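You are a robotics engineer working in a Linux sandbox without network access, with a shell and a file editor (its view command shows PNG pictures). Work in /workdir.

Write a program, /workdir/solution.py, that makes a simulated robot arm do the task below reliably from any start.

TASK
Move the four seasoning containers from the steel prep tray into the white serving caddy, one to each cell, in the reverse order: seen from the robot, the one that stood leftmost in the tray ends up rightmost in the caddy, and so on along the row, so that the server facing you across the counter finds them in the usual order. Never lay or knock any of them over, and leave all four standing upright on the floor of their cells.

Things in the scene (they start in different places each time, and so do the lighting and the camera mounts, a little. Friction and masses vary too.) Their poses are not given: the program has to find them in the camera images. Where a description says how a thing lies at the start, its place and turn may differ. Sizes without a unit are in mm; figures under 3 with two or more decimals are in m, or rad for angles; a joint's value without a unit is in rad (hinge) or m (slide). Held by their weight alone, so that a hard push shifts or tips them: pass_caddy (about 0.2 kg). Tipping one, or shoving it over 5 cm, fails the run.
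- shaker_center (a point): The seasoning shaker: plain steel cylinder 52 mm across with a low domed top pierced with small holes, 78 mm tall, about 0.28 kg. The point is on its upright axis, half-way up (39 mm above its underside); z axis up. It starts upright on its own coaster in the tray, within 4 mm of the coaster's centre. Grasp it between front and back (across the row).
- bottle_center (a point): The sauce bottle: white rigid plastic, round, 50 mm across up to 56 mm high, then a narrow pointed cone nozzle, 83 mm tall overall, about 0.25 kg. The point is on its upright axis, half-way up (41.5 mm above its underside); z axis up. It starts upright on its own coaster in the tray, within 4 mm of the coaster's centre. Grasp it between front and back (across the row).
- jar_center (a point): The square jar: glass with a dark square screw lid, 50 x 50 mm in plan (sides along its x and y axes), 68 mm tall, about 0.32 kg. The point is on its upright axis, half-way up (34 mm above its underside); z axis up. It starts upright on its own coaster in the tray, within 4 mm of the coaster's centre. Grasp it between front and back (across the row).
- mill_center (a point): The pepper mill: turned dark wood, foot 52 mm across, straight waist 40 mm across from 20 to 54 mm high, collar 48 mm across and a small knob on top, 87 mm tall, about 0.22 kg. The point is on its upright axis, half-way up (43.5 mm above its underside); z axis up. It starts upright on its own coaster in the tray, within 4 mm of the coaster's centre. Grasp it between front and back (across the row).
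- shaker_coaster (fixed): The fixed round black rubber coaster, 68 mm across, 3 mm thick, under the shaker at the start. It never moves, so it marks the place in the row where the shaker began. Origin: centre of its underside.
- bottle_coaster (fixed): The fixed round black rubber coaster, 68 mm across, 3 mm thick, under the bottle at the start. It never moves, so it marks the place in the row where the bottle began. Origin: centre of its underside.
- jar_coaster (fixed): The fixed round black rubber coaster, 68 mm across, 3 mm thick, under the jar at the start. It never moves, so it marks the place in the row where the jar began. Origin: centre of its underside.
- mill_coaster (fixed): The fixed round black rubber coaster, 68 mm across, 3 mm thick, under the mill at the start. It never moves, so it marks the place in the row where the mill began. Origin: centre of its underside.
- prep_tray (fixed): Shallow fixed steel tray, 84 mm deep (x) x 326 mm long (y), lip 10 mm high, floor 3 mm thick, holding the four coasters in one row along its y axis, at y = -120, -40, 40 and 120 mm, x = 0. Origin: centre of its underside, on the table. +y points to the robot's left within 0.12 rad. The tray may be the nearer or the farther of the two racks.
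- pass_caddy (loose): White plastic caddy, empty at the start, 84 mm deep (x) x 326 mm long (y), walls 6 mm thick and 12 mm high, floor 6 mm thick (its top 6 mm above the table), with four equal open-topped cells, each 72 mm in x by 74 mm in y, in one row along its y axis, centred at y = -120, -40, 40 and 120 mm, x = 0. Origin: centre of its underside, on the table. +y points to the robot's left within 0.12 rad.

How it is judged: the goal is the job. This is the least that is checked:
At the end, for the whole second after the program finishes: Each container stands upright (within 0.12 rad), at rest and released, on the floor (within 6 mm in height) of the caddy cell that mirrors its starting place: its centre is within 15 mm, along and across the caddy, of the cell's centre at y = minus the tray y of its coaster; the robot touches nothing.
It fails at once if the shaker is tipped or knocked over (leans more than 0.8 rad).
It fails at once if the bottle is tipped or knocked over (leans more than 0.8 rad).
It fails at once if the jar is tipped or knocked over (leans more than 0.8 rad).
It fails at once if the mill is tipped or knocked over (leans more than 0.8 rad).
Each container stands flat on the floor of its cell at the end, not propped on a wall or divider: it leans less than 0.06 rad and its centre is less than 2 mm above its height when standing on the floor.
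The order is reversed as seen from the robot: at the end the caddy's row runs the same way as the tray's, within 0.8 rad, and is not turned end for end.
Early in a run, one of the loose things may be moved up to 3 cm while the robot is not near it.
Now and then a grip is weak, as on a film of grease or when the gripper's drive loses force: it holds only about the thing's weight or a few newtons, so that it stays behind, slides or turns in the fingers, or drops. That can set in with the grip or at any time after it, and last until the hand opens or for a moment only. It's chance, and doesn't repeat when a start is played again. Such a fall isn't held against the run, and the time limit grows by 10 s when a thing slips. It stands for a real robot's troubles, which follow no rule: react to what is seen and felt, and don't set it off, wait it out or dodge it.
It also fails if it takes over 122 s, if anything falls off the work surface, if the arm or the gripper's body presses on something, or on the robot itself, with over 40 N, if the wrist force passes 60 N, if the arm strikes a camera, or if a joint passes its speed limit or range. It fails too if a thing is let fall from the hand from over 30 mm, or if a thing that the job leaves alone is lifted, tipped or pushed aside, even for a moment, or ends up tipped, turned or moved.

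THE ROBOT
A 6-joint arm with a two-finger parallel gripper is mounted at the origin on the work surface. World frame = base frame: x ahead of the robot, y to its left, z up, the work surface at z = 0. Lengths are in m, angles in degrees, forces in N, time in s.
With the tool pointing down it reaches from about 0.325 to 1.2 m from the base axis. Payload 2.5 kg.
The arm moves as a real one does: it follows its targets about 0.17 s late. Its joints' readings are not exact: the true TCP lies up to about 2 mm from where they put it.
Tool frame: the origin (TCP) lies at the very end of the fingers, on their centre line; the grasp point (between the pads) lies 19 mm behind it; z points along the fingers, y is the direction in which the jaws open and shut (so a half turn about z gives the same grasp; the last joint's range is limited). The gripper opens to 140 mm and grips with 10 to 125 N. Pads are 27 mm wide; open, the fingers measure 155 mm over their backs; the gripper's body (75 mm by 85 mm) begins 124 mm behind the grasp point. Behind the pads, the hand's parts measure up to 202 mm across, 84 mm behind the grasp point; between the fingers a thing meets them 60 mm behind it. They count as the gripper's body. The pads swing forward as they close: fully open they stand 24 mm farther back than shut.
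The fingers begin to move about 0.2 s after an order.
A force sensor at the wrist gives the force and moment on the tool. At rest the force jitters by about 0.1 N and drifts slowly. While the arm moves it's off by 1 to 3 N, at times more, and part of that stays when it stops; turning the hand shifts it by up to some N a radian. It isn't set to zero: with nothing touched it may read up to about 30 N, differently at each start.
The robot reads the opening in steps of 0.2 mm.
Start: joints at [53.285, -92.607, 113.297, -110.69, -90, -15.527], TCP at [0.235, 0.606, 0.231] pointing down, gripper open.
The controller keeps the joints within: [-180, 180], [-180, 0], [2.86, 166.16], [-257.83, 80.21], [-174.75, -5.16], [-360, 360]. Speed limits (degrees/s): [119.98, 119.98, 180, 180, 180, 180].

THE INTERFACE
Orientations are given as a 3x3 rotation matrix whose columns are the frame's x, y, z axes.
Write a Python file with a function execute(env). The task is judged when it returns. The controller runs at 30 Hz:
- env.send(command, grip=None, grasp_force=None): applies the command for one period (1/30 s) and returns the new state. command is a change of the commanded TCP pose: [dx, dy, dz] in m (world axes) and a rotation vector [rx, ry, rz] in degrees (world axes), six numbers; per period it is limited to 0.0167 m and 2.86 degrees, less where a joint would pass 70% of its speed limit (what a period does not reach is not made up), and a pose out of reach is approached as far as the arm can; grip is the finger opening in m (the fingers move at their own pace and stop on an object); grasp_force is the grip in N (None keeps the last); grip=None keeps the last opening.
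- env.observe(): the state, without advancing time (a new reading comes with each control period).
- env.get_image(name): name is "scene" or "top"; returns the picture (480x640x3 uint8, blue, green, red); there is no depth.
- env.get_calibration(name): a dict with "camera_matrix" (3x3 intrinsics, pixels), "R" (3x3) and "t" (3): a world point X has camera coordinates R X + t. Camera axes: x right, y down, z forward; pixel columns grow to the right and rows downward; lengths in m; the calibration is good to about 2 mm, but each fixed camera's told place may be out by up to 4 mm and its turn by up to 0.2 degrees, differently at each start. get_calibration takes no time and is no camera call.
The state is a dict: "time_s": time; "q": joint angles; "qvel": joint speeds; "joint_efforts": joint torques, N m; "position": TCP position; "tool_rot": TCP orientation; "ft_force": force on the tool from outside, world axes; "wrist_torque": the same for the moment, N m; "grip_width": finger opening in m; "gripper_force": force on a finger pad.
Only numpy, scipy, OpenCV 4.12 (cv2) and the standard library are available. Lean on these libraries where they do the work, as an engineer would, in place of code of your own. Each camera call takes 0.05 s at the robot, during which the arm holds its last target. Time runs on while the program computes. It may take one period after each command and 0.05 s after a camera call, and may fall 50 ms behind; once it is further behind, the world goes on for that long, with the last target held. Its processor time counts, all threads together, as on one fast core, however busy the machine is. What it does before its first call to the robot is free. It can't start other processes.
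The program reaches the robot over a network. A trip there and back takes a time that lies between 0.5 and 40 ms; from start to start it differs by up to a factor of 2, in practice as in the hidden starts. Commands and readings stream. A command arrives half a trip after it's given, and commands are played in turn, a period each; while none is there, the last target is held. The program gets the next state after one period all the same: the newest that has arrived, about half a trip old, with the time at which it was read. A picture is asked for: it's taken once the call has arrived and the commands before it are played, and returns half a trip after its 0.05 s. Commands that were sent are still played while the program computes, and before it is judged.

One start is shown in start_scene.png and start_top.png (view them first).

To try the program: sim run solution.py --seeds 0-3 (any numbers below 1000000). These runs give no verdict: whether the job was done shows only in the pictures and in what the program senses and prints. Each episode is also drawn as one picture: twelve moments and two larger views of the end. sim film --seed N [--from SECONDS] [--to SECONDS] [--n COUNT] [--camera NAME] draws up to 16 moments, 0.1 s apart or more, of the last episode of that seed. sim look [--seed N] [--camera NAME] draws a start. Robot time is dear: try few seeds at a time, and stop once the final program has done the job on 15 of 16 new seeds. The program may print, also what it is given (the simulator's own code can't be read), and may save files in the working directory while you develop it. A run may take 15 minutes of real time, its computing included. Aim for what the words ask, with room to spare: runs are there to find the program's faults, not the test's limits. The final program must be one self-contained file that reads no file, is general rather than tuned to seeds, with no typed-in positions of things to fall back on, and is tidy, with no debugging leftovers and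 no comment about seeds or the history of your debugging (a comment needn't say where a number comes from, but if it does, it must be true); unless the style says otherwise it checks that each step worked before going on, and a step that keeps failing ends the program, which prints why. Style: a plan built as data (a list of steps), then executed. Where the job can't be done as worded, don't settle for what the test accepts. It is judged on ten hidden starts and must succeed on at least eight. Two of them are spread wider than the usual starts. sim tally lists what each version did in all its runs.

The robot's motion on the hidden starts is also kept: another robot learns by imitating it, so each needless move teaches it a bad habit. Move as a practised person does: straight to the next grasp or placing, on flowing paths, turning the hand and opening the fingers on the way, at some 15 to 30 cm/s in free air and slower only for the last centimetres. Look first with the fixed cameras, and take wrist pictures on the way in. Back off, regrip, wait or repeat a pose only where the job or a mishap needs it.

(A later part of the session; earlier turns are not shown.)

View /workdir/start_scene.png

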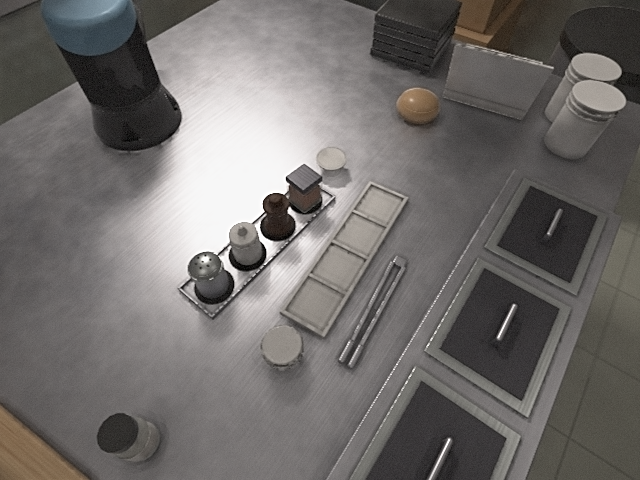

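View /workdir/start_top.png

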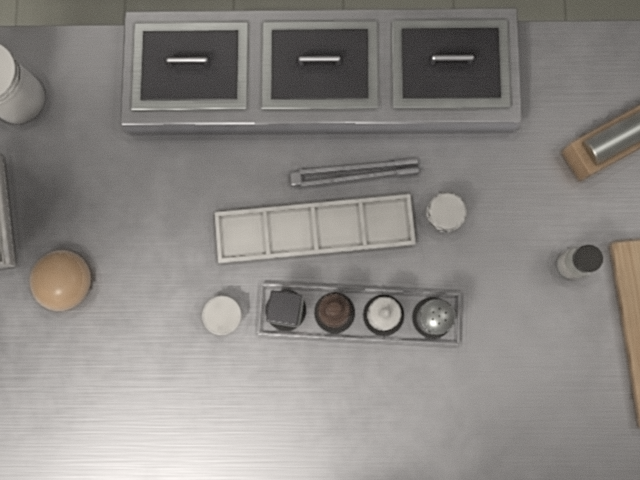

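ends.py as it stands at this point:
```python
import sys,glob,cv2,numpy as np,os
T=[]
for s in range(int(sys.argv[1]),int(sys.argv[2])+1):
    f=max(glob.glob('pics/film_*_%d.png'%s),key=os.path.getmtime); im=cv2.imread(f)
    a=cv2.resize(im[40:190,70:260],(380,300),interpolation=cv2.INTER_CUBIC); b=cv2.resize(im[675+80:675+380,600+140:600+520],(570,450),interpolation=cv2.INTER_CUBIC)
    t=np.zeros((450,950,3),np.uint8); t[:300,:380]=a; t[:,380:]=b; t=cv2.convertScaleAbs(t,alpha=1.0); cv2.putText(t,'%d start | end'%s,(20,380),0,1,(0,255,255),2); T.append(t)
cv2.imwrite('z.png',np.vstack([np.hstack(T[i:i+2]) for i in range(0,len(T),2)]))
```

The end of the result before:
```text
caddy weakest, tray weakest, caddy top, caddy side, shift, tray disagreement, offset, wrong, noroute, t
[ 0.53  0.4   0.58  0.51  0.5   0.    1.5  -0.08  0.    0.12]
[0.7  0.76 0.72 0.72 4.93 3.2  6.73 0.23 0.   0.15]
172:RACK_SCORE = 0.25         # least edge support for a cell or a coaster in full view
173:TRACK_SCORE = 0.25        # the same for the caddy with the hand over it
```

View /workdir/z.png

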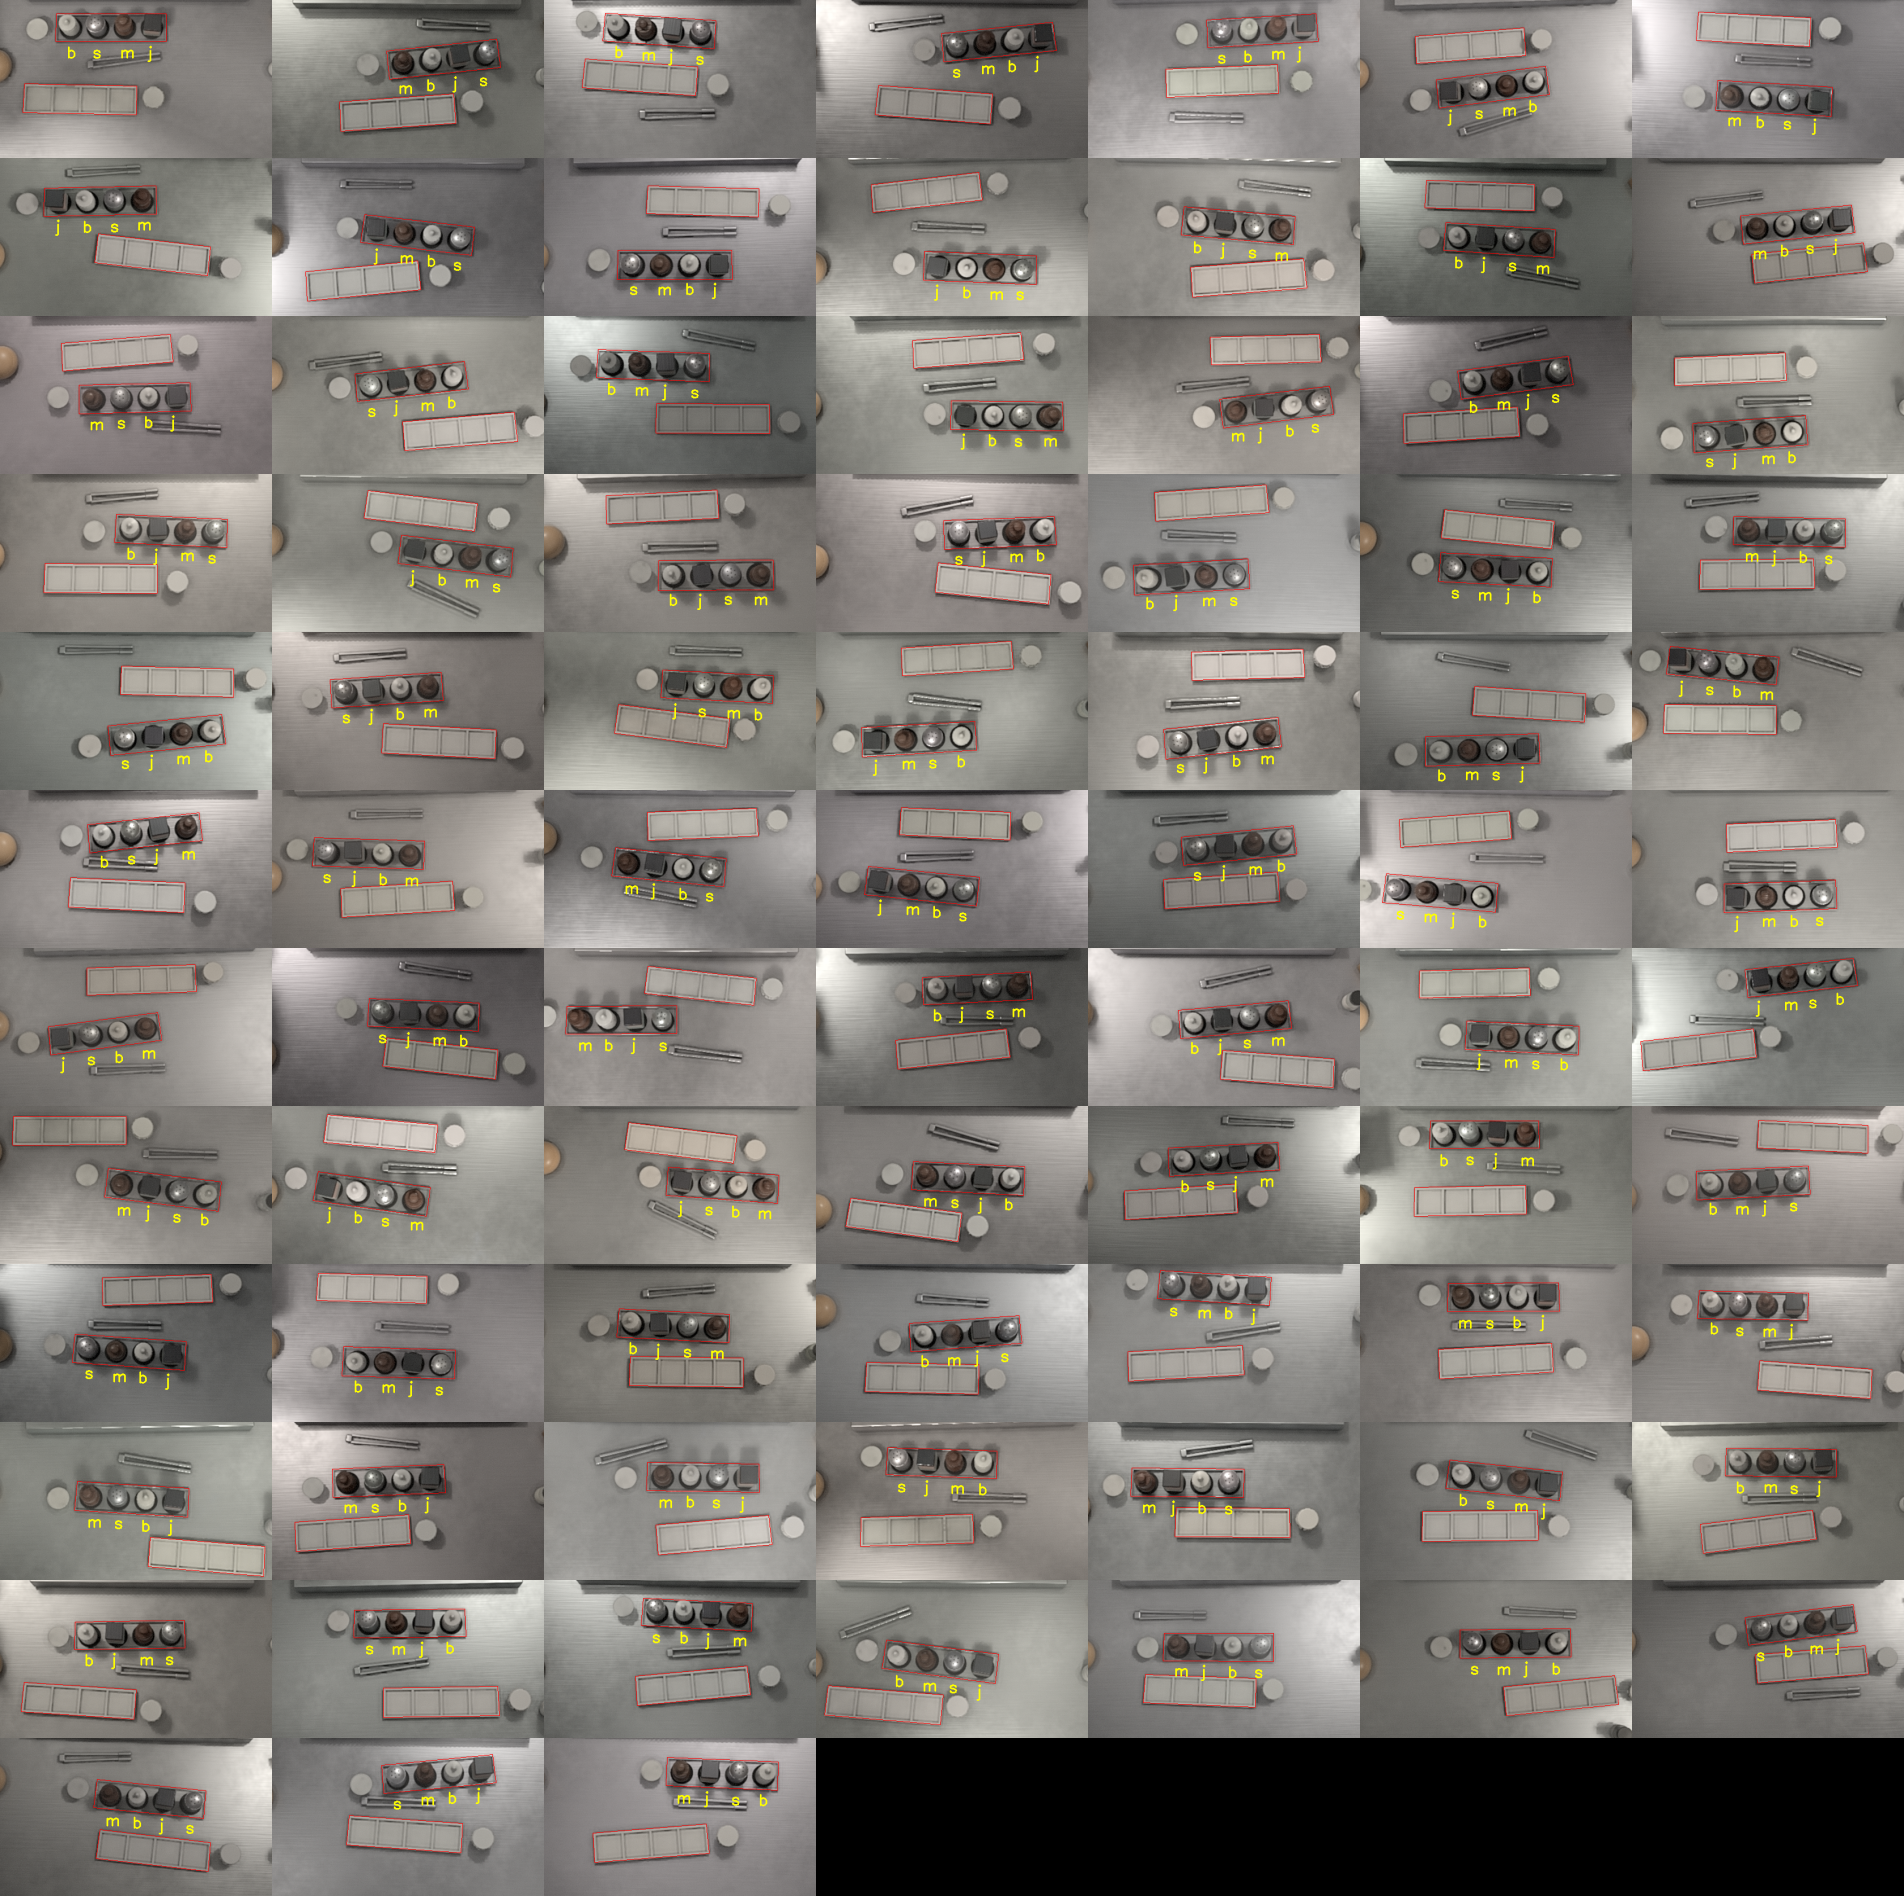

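```bash
cd /workdir; sim run solution.py --seeds 3000-3007 | grep -v -e drawn -e printed; python3 ends.py 3000 3007; cp z.png z1.png
```

View /workdir/z1.png

```text
seed 3000: ran (29.9 s, 0.09 s of it while the program computed)
  peaks (forces smoothed over 0.04 s; joint_speed as a share of its limit): {'wrist_N': 16.27, 'joint_speed': 0.26}
    mill: it slipped out of the fingers
    All four containers stand in the caddy.
seed 3001: ran (25.68 s, 0.11 s of it while the program computed)
  peaks (forces smoothed over 0.04 s; joint_speed as a share of its limit): {'wrist_N': 19.68, 'joint_speed': 0.25}
    All four containers stand in the caddy.
seed 3002: ran (26.54 s, 0.11 s of it while the program computed)
  peaks (forces smoothed over 0.04 s; joint_speed as a share of its limit): {'wrist_N': 14.71, 'joint_speed': 0.25}
    All four containers stand in the caddy.
seed 3003: ran (28.08 s, 0.12 s of it while the program computed)
  peaks (forces smoothed over 0.04 s; joint_speed as a share of its limit): {'wrist_N': 15.2, 'joint_speed': 0.3}
    jar: it slipped out of the fingers
    All four containers stand in the caddy.
seed 3004: ran (32.0 s, 0.23 s of it while the program computed)
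  peaks (forces smoothed over 0.04 s; joint_speed as a share of its limit): {'wrist_N': 16.37, 'joint_speed': 0.3}
    All four containers stand in the caddy.
seed 3005: ran (29.62 s, 0.1 s of it while the program computed)
  peaks (forces smoothed over 0.04 s; joint_speed as a share of its limit): {'wrist_N': 20.83, 'joint_speed': 0.27}
    shaker: it slipped out of the fingers
    All four containers stand in the caddy.
seed 3006: ran (26.87 s, 0.1 s of it while the program computed)
  peaks (forces smoothed over 0.04 s; joint_speed as a share of its limit): {'wrist_N': 20.9, 'joint_speed': 0.29}
    All four containers stand in the caddy.
seed 3007: ran (25.25 s, 0.1 s of it while the program computed)
  peaks (forces smoothed over 0.04 s; joint_speed as a share of its limit): {'wrist_N': 17.9, 'joint_speed': 0.3}
    All four containers stand in the caddy.
8 run
```

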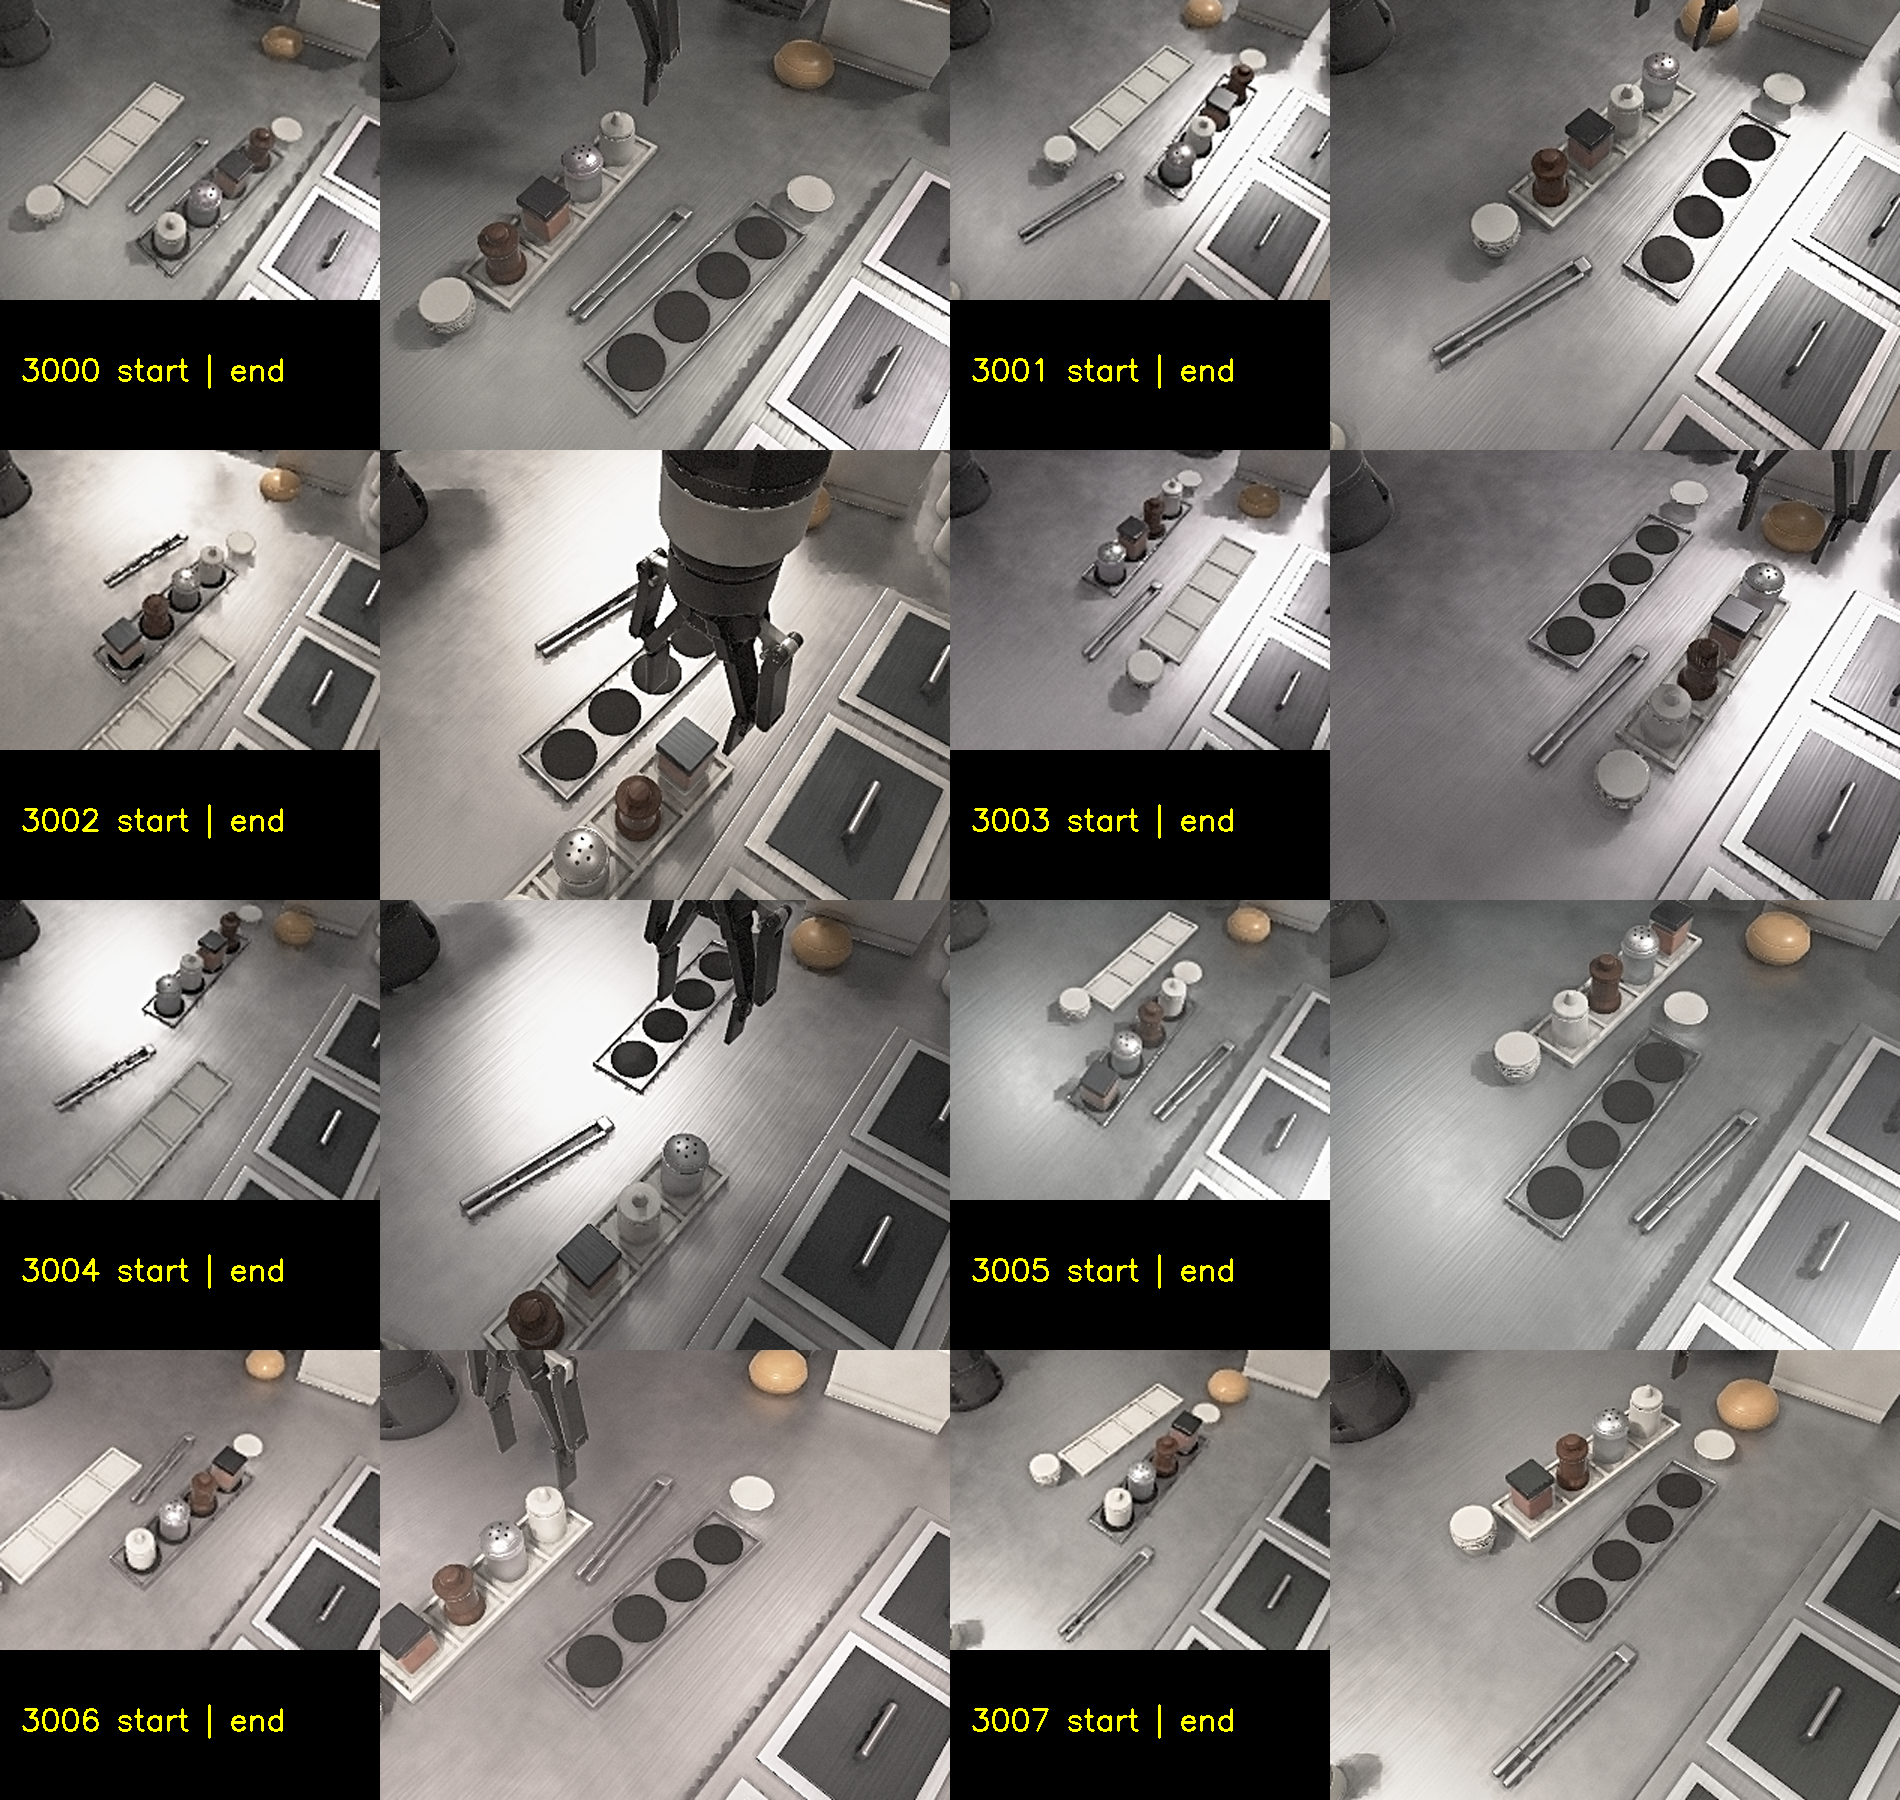

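```bash
cd /workdir; sim run solution.py --seeds 3008-3015,2009 | grep -v -e drawn -e printed; python3 ends.py 3008 3015; python3 - <<'E'
import cv2,glob,os,numpy as np
cv2.imwrite('z2.png',np.hstack([cv2.imread(max(glob.glob('pics/film_*_%d.png'%s),key=os.path.getmtime))[675:,600:] for s in(3002,2009)]))
E
sim tally | tail -8
```

View /workdir/z.png

View /workdir/z2.png

```text
seed 3008: ran (26.14 s, 0.11 s of it while the program computed)
  peaks (forces smoothed over 0.04 s; joint_speed as a share of its limit): {'wrist_N': 13.3, 'joint_speed': 0.31}
    All four containers stand in the caddy.
seed 3009: ran (28.73 s, 0.1 s of it while the program computed)
  peaks (forces smoothed over 0.04 s; joint_speed as a share of its limit): {'wrist_N': 14.0, 'joint_speed': 0.31}
    jar: it slipped out of the fingers
    All four containers stand in the caddy.
seed 3010: ran (32.89 s, 0.53 s of it while the program computed)
  peaks (forces smoothed over 0.04 s; joint_speed as a share of its limit): {'wrist_N': 18.99, 'joint_speed': 0.26}
    jar: it slipped out of the fingers
    All four containers stand in the caddy.
seed 3011: ran (29.57 s, 0.22 s of it while the program computed)
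  peaks (forces smoothed over 0.04 s; joint_speed as a share of its limit): {'wrist_N': 20.98, 'joint_speed': 0.28}
    All four containers stand in the caddy.
seed 3012: ran (26.69 s, 0.1 s of it while the program computed)
  peaks (forces smoothed over 0.04 s; joint_speed as a share of its limit): {'wrist_N': 18.21, 'joint_speed': 0.26}
    All four containers stand in the caddy.
seed 3013: ran (32.92 s, 0.23 s of it while the program computed)
  peaks (forces smoothed over 0.04 s; joint_speed as a share of its limit): {'wrist_N': 17.56, 'joint_speed': 0.27}
    shaker: it slipped out of the fingers
    All four containers stand in the caddy.
seed 3014: ran (26.04 s, 0.1 s of it while the program computed)
  peaks (forces smoothed over 0.04 s; joint_speed as a share of its limit): {'wrist_N': 17.43, 'joint_speed': 0.3}
    All four containers stand in the caddy.
seed 3015: ran (26.54 s, 0.11 s of it while the program computed)
  peaks (forces smoothed over 0.04 s; joint_speed as a share of its limit): {'wrist_N': 20.11, 'joint_speed': 0.28}
    All four containers stand in the caddy.
seed 2009: ran (26.19 s, 0.1 s of it while the program computed)
  peaks (forces smoothed over 0.04 s; joint_speed as a share of its limit): {'wrist_N': 13.51, 'joint_speed': 0.29}
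    All four containers stand in the caddy.
9 run
version 9, dev.py: 2 runs, on seeds 11,15; peak wrist force 66 N, highest fall 1 mm, largest shift of a thing to be left alone 0 mm
version 10, dev.py: 2 runs, on seeds 11,15; peak wrist force 35 N, highest fall 0 mm, largest shift of a thing to be left alone 0 mm
version 11, solution.py: 8 runs, on seeds 1000-1007; peak wrist force 20 N, highest fall 0 mm, largest shift of a thing to be left alone 0 mm
version 12, dev.py: 3 runs, on seeds 1003-1004,1006; peak wrist force 18 N, highest fall 1 mm, largest shift of a thing to be left alone 0 mm
version 13, dev.py: 1 runs, on seeds 1003; peak wrist force 15 N, highest fall 0 mm, largest shift of a thing to be left alone 0 mm
version 14, solution.py: 16 runs, on seeds 2000-2015; peak wrist force 34 N, highest fall 0 mm, largest shift of a thing to be left alone 0 mm
version 15, probe.py: 80 runs, on seeds 2000-2079; peak wrist force 0 N, highest fall 0 mm, largest shift of a thing to be left alone 0 mm
version 16, solution.py as it stands: 17 runs, on seeds 2009,3000-3015; peak wrist force 21 N, highest fall 1 mm, largest shift of a thing to be left alone 0 mm
```

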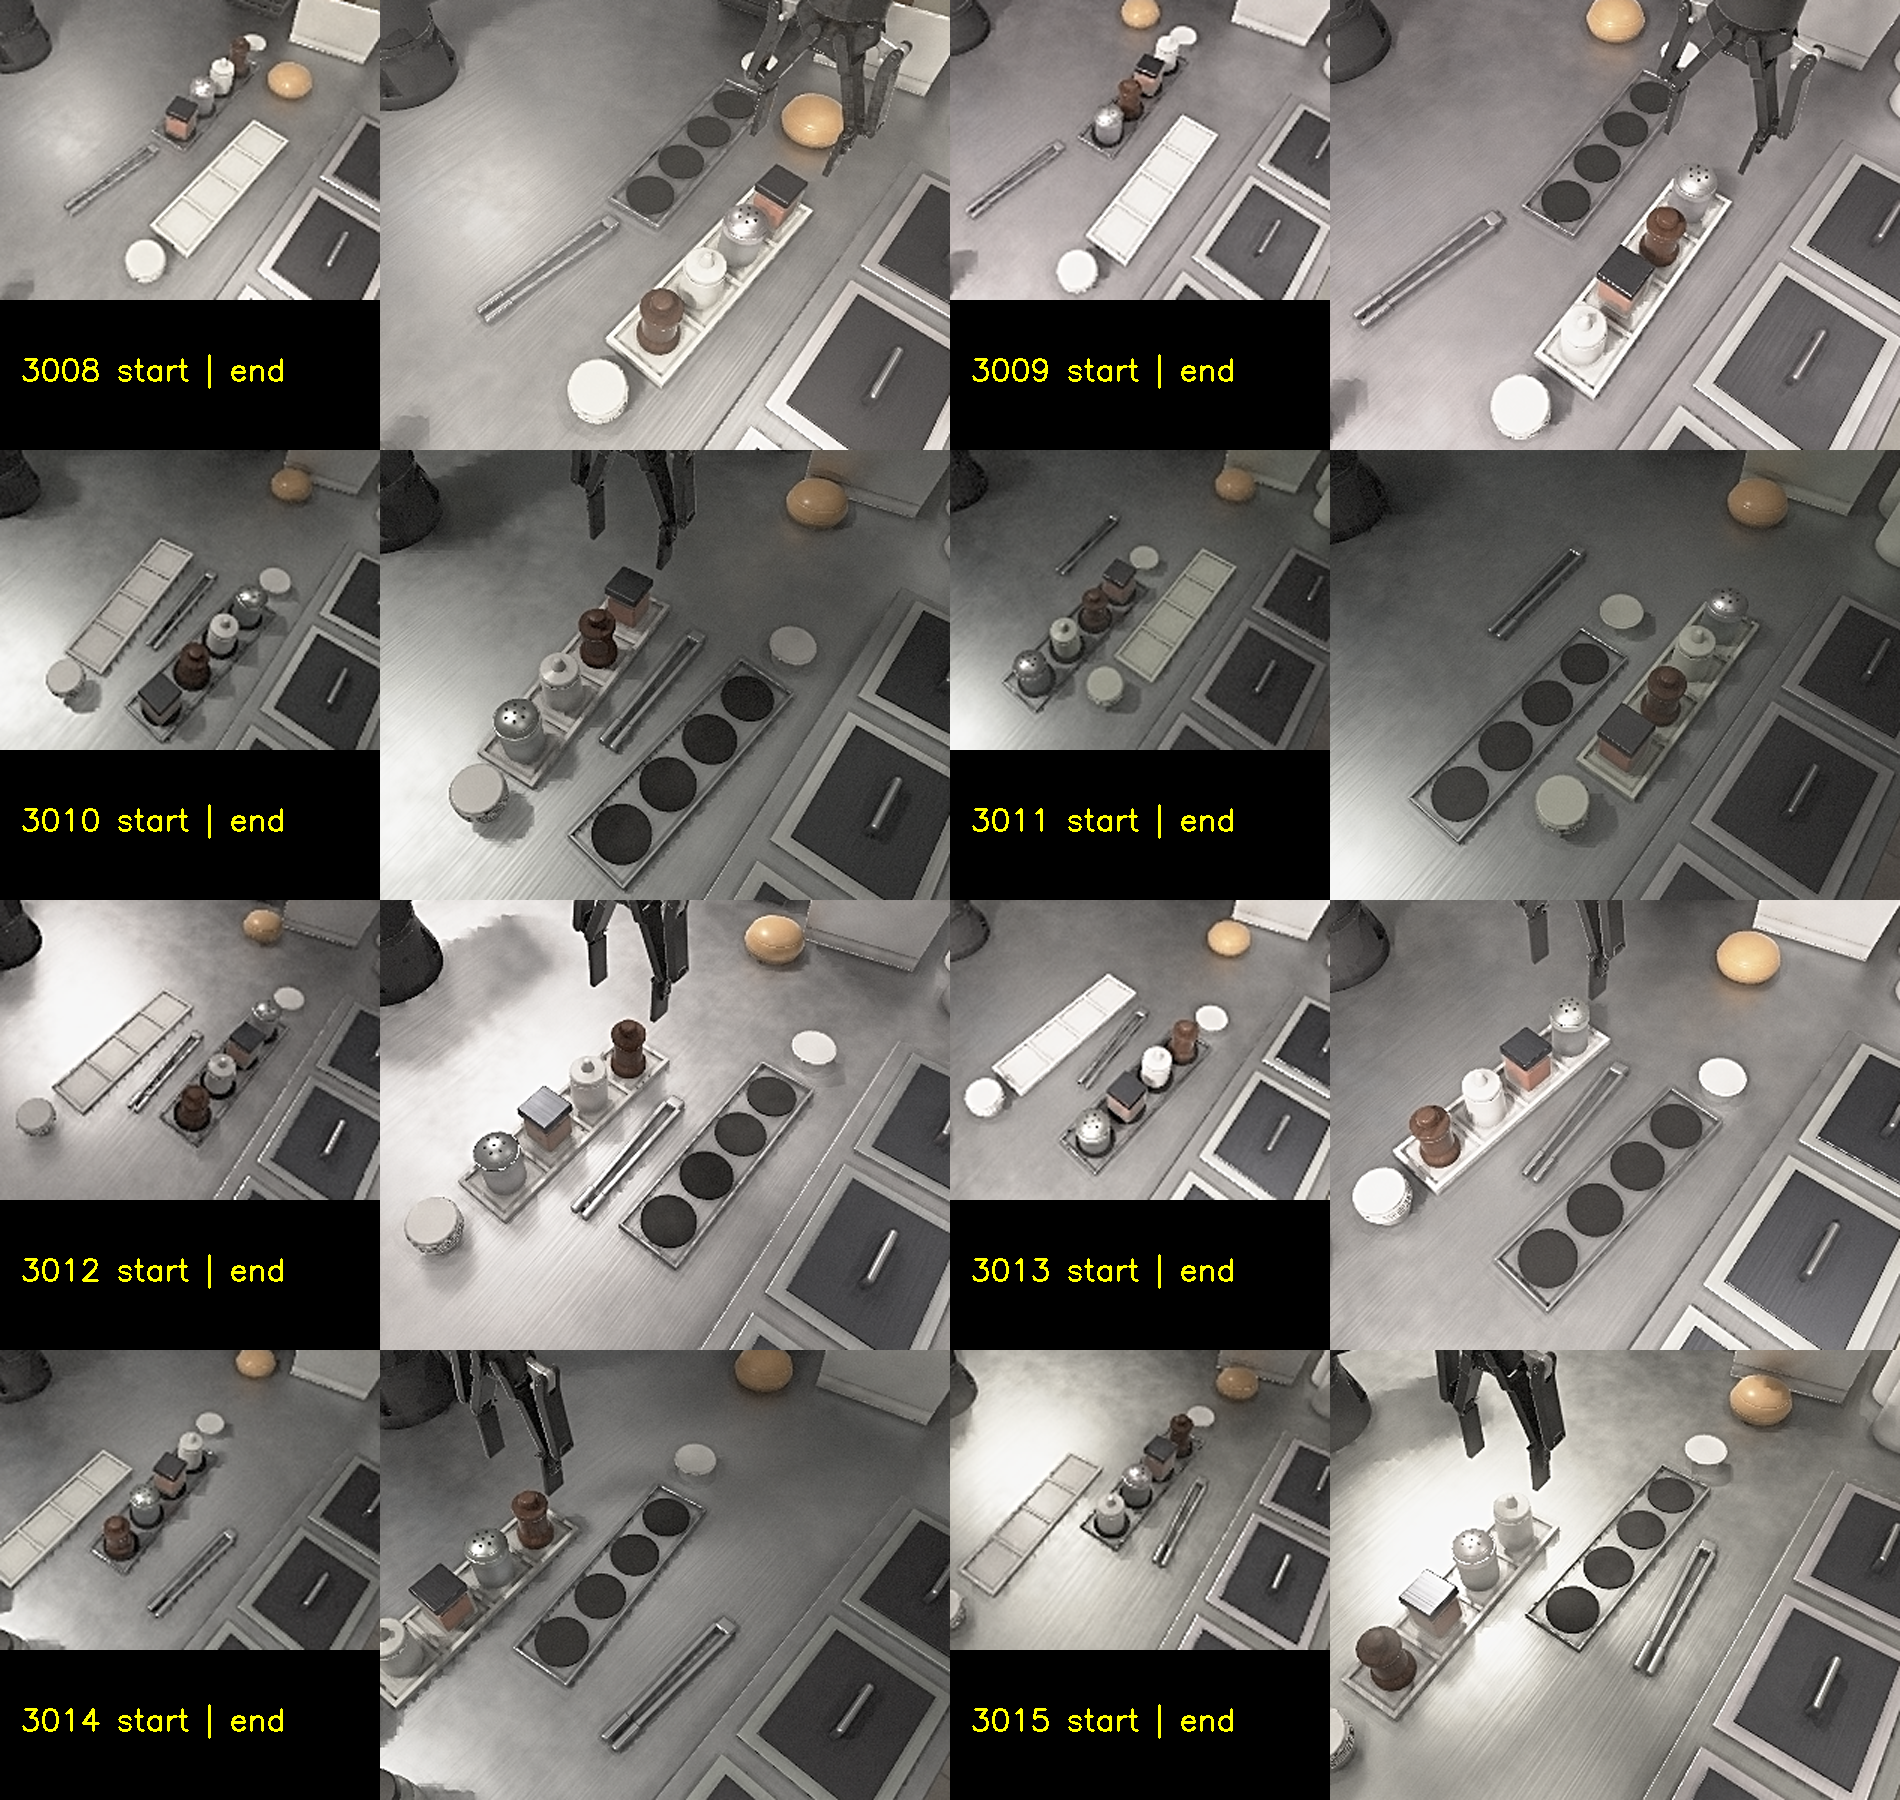

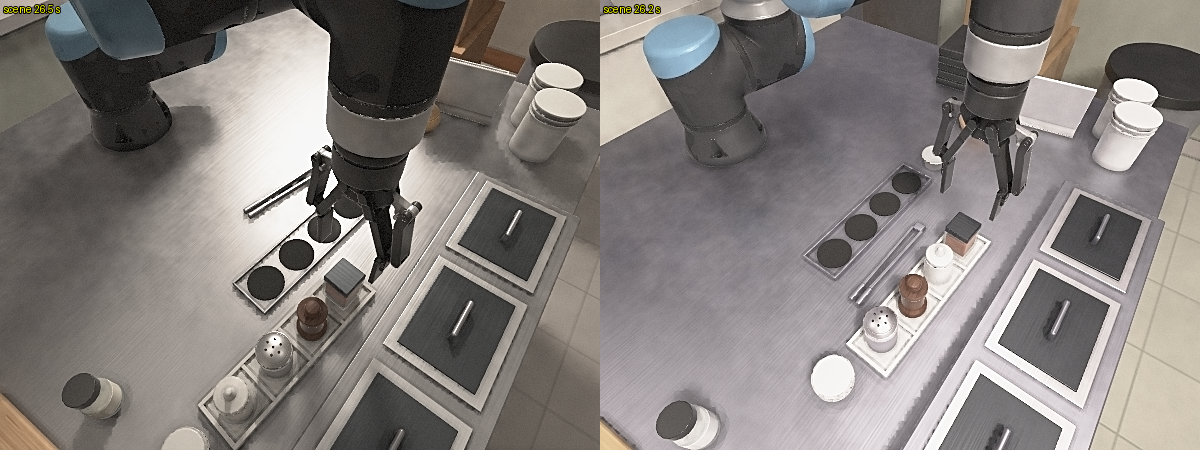

